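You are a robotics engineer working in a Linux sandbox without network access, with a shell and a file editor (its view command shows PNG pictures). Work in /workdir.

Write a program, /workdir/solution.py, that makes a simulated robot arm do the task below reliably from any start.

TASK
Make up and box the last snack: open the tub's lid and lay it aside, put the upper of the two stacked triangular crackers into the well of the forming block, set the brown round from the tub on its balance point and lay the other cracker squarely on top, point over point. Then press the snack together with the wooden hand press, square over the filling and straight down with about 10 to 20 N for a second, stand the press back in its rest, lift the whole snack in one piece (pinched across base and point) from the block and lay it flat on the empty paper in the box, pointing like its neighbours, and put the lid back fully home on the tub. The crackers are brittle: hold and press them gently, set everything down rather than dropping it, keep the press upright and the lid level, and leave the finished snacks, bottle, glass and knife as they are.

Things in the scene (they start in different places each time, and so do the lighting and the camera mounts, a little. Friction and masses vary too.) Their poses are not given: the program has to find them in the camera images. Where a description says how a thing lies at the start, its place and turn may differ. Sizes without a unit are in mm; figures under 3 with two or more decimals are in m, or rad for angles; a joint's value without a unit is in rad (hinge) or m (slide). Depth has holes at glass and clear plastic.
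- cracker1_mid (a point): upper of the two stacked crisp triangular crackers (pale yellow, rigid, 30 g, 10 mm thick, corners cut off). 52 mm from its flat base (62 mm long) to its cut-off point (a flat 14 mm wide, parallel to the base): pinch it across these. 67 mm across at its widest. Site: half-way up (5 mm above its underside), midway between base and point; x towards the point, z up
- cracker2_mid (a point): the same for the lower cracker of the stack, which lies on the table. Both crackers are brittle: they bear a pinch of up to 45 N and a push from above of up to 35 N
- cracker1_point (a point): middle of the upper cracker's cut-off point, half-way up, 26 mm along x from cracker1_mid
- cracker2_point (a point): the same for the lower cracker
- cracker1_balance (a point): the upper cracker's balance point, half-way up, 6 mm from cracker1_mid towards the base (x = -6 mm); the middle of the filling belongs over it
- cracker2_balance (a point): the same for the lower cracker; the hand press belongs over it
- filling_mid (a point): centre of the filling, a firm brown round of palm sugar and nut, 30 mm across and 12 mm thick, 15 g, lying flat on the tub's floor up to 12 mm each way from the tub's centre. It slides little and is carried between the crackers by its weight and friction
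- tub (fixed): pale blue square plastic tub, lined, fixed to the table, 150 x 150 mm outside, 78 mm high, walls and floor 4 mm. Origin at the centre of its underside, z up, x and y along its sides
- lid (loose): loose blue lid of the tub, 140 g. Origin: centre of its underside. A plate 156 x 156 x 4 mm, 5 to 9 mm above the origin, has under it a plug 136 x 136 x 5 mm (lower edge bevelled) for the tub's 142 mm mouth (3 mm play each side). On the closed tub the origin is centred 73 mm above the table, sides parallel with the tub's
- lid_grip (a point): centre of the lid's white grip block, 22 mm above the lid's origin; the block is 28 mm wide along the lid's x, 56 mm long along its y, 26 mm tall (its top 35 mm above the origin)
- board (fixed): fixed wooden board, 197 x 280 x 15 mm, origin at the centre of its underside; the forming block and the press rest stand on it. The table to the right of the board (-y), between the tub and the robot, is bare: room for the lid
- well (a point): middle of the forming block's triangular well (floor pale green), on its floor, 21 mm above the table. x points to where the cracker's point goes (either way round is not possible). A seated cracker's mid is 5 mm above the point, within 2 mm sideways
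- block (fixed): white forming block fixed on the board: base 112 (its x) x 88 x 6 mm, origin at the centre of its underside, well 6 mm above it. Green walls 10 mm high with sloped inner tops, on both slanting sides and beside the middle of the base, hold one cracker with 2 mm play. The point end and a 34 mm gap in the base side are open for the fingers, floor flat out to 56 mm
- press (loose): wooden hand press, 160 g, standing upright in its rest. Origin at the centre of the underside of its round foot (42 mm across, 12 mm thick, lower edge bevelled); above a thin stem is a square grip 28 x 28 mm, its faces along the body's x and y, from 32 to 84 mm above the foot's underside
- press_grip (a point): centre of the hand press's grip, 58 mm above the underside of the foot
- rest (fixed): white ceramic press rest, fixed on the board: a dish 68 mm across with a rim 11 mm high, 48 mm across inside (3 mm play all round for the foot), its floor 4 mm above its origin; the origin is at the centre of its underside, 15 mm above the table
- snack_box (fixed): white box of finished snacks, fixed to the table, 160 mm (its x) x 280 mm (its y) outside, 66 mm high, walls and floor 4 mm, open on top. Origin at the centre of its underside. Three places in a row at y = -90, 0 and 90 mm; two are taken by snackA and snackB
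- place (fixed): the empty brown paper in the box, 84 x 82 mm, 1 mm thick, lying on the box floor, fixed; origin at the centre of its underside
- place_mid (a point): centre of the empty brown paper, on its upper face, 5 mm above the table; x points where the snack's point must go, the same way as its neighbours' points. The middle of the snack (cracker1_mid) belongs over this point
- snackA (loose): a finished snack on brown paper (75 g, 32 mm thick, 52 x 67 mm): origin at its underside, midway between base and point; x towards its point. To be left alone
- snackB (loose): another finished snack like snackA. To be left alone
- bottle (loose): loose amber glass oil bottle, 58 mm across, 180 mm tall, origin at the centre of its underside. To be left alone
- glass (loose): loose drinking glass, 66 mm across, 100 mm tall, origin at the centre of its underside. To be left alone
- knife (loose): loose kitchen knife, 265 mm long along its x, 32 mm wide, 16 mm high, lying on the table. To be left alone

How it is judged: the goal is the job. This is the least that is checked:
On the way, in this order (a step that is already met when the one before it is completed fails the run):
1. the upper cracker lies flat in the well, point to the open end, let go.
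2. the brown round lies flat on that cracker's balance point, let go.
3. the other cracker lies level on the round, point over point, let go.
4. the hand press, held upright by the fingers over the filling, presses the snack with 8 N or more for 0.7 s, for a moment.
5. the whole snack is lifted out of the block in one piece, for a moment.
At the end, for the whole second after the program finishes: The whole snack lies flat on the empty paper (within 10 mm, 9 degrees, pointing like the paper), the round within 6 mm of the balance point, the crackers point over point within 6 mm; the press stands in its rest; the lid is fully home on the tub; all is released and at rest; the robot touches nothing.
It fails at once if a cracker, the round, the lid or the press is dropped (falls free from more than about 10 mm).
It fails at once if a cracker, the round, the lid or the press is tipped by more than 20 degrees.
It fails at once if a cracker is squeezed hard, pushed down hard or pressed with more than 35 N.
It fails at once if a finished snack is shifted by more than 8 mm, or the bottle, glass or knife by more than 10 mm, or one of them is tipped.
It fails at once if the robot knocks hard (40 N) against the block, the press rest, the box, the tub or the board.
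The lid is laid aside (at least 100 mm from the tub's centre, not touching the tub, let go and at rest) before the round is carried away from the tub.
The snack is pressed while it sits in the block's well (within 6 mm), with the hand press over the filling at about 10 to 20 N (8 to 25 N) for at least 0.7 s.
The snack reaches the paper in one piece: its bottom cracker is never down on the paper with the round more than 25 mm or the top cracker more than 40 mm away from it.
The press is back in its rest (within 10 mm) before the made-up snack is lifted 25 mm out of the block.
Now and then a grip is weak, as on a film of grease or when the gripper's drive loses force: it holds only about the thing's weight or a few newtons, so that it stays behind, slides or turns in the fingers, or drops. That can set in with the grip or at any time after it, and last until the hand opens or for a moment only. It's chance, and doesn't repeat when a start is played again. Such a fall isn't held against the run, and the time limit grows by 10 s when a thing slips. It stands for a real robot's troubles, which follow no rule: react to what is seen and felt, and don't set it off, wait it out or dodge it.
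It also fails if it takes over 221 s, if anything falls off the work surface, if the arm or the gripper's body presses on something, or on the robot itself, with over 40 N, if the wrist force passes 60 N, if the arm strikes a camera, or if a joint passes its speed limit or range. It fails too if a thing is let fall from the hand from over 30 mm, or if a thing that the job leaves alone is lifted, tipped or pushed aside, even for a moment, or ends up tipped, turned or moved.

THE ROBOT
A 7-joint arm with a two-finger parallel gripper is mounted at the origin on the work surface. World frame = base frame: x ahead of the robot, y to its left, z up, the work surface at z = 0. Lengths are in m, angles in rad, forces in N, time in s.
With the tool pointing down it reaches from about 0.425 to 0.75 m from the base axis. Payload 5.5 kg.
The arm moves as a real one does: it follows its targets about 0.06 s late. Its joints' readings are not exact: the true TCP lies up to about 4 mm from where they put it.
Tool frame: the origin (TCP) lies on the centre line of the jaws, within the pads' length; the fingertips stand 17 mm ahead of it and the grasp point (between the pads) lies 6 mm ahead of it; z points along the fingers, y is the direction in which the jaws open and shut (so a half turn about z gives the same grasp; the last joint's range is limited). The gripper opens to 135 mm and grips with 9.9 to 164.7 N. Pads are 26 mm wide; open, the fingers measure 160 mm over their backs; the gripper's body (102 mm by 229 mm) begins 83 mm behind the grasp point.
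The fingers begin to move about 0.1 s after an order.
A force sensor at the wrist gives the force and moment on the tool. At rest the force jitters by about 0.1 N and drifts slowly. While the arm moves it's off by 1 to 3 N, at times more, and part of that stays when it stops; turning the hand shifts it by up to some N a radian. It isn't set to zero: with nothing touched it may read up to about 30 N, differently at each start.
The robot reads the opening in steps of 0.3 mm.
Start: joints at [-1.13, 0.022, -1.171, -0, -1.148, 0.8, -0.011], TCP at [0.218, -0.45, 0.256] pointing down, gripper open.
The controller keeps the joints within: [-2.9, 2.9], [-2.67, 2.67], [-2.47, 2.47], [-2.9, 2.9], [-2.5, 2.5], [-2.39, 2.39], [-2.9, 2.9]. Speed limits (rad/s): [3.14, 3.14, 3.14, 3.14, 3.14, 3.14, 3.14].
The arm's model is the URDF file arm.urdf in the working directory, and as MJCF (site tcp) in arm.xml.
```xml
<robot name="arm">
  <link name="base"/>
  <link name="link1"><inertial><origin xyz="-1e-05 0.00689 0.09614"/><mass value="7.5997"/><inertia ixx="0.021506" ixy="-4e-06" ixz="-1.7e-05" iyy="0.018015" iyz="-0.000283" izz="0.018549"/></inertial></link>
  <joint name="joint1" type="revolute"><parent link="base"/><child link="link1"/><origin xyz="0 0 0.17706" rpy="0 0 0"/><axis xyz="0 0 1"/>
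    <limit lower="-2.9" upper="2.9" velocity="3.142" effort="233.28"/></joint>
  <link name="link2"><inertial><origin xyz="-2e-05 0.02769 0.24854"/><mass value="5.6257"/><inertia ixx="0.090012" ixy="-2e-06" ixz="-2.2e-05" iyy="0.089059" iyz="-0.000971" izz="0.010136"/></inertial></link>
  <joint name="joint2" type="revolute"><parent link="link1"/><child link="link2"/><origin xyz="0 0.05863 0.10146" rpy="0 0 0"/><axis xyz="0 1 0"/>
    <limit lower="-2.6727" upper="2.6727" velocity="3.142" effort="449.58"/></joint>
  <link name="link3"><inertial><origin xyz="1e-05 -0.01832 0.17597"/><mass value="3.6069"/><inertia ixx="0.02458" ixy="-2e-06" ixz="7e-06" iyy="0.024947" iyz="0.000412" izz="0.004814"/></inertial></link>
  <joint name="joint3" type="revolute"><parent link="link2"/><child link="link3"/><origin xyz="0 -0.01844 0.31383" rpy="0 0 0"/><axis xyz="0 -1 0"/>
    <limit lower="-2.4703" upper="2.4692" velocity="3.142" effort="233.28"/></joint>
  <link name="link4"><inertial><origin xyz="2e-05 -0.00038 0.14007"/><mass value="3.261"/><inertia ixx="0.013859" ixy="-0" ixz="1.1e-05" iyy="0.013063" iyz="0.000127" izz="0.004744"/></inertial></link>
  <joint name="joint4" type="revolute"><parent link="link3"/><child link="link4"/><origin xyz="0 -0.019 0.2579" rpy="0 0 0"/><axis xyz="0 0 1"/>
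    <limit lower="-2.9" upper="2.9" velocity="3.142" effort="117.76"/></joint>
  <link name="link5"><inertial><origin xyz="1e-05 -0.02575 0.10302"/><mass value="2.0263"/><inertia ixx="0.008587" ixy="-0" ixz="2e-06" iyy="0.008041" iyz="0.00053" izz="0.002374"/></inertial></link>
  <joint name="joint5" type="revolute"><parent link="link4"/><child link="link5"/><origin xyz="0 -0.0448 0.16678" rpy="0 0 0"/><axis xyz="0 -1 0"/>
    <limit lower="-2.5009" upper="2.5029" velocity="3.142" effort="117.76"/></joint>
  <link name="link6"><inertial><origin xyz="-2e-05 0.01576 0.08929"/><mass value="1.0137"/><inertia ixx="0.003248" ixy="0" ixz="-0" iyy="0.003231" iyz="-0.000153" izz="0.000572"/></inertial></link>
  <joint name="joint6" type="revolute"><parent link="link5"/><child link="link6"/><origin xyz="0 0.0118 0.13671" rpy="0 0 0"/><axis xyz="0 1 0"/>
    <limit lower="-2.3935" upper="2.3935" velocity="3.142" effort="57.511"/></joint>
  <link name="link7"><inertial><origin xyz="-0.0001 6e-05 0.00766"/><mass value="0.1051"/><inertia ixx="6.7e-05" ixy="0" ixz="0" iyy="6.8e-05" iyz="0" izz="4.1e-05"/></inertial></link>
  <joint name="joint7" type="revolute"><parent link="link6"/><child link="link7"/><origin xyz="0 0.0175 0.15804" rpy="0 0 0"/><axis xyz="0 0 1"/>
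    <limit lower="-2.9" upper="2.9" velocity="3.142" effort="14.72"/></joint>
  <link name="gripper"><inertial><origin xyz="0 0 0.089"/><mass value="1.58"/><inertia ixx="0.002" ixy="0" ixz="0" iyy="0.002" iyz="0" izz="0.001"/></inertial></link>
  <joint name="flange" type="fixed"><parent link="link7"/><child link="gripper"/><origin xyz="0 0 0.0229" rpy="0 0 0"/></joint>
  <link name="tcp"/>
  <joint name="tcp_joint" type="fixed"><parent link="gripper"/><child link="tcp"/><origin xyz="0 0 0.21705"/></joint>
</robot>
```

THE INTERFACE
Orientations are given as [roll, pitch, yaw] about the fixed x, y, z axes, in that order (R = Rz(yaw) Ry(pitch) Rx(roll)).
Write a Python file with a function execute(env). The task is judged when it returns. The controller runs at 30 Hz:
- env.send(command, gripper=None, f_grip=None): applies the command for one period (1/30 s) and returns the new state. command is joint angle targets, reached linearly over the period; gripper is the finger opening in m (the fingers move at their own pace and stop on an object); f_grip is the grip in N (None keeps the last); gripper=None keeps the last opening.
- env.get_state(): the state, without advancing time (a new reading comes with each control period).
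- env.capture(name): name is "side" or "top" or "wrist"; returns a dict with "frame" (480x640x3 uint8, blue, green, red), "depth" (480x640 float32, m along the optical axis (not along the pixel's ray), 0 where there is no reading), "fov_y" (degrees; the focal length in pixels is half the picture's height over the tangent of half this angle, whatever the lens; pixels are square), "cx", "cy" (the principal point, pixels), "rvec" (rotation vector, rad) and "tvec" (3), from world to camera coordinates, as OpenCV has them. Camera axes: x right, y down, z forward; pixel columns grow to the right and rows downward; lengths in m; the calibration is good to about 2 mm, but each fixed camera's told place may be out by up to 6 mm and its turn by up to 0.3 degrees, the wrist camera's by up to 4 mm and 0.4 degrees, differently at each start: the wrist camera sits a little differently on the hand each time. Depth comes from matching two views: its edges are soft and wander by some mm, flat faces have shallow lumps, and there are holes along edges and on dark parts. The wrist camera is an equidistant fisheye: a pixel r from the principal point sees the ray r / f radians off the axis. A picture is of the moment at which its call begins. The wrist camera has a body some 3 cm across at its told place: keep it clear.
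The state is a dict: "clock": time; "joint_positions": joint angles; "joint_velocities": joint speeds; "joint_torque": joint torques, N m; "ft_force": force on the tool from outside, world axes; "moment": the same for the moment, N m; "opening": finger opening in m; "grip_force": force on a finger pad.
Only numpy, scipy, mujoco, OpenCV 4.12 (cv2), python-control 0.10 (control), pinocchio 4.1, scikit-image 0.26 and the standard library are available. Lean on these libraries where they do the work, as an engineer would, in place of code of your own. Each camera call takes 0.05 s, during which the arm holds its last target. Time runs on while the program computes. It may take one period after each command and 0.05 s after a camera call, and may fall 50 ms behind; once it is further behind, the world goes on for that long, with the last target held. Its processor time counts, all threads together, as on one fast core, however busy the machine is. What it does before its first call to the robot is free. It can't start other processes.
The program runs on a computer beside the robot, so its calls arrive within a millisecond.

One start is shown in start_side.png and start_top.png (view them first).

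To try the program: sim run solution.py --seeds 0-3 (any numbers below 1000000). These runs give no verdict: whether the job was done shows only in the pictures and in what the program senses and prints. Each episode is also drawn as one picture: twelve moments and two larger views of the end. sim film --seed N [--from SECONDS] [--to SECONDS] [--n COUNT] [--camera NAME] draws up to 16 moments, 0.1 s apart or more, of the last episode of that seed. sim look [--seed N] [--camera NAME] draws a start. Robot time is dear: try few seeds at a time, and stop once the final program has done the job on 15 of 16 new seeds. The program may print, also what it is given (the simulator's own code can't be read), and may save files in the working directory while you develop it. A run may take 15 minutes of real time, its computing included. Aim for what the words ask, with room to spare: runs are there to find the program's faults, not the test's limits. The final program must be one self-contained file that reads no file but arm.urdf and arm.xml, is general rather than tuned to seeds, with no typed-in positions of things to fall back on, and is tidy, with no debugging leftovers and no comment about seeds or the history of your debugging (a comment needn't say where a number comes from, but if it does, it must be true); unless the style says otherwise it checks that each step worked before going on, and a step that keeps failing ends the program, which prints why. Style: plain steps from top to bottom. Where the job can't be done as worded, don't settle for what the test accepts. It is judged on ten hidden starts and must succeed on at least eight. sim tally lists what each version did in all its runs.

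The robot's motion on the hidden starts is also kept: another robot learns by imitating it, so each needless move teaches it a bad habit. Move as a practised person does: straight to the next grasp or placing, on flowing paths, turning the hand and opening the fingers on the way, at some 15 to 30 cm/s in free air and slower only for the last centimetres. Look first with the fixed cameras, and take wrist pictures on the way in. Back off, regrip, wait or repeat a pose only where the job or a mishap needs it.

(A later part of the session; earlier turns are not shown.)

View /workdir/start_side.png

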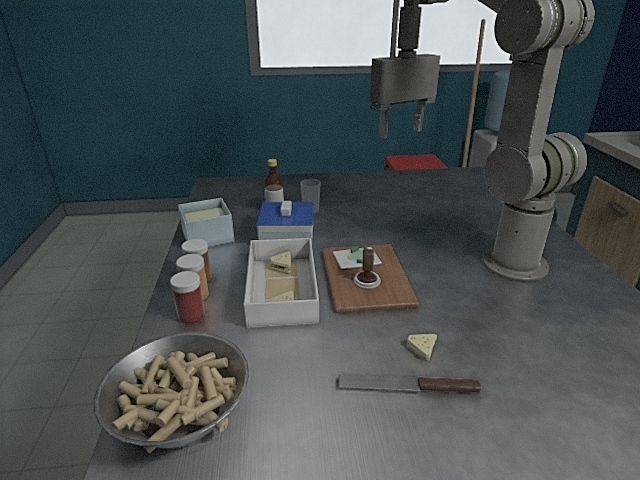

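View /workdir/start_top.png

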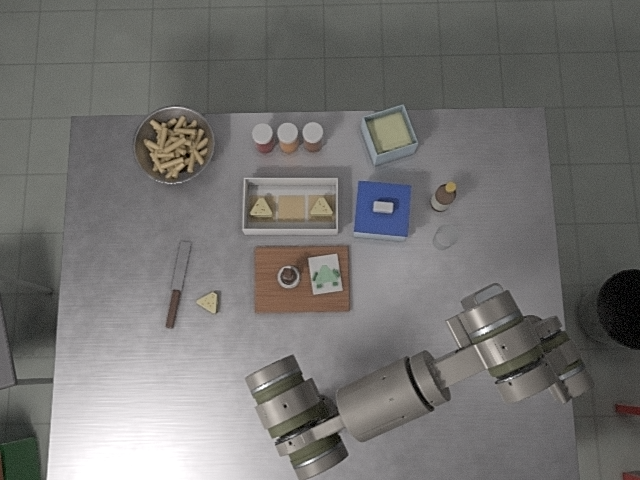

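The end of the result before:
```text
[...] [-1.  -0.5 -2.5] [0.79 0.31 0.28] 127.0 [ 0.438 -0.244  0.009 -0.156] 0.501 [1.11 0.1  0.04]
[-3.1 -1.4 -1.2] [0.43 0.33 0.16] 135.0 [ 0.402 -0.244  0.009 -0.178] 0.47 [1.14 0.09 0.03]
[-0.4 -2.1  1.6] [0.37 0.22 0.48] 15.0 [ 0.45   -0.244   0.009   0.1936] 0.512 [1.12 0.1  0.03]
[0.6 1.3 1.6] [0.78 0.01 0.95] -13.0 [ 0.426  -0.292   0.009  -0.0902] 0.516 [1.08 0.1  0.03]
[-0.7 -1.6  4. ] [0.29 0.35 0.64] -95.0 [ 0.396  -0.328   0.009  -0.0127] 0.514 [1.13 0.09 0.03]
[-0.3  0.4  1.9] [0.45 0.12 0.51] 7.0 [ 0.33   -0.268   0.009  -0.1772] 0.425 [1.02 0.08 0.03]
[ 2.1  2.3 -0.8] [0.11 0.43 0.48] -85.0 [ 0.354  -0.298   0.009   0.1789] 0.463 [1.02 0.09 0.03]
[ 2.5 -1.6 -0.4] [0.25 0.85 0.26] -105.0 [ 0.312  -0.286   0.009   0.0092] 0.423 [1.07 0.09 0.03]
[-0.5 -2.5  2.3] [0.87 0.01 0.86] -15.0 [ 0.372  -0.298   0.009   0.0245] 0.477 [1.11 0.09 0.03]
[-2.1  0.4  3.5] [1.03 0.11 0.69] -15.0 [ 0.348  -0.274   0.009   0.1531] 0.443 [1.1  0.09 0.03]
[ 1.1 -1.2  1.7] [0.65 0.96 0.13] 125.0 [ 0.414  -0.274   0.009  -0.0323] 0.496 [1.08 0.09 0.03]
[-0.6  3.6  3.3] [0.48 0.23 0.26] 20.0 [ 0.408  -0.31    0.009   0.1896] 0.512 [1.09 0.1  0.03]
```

View /workdir/pics/a.png

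View /workdir/pics/b.png

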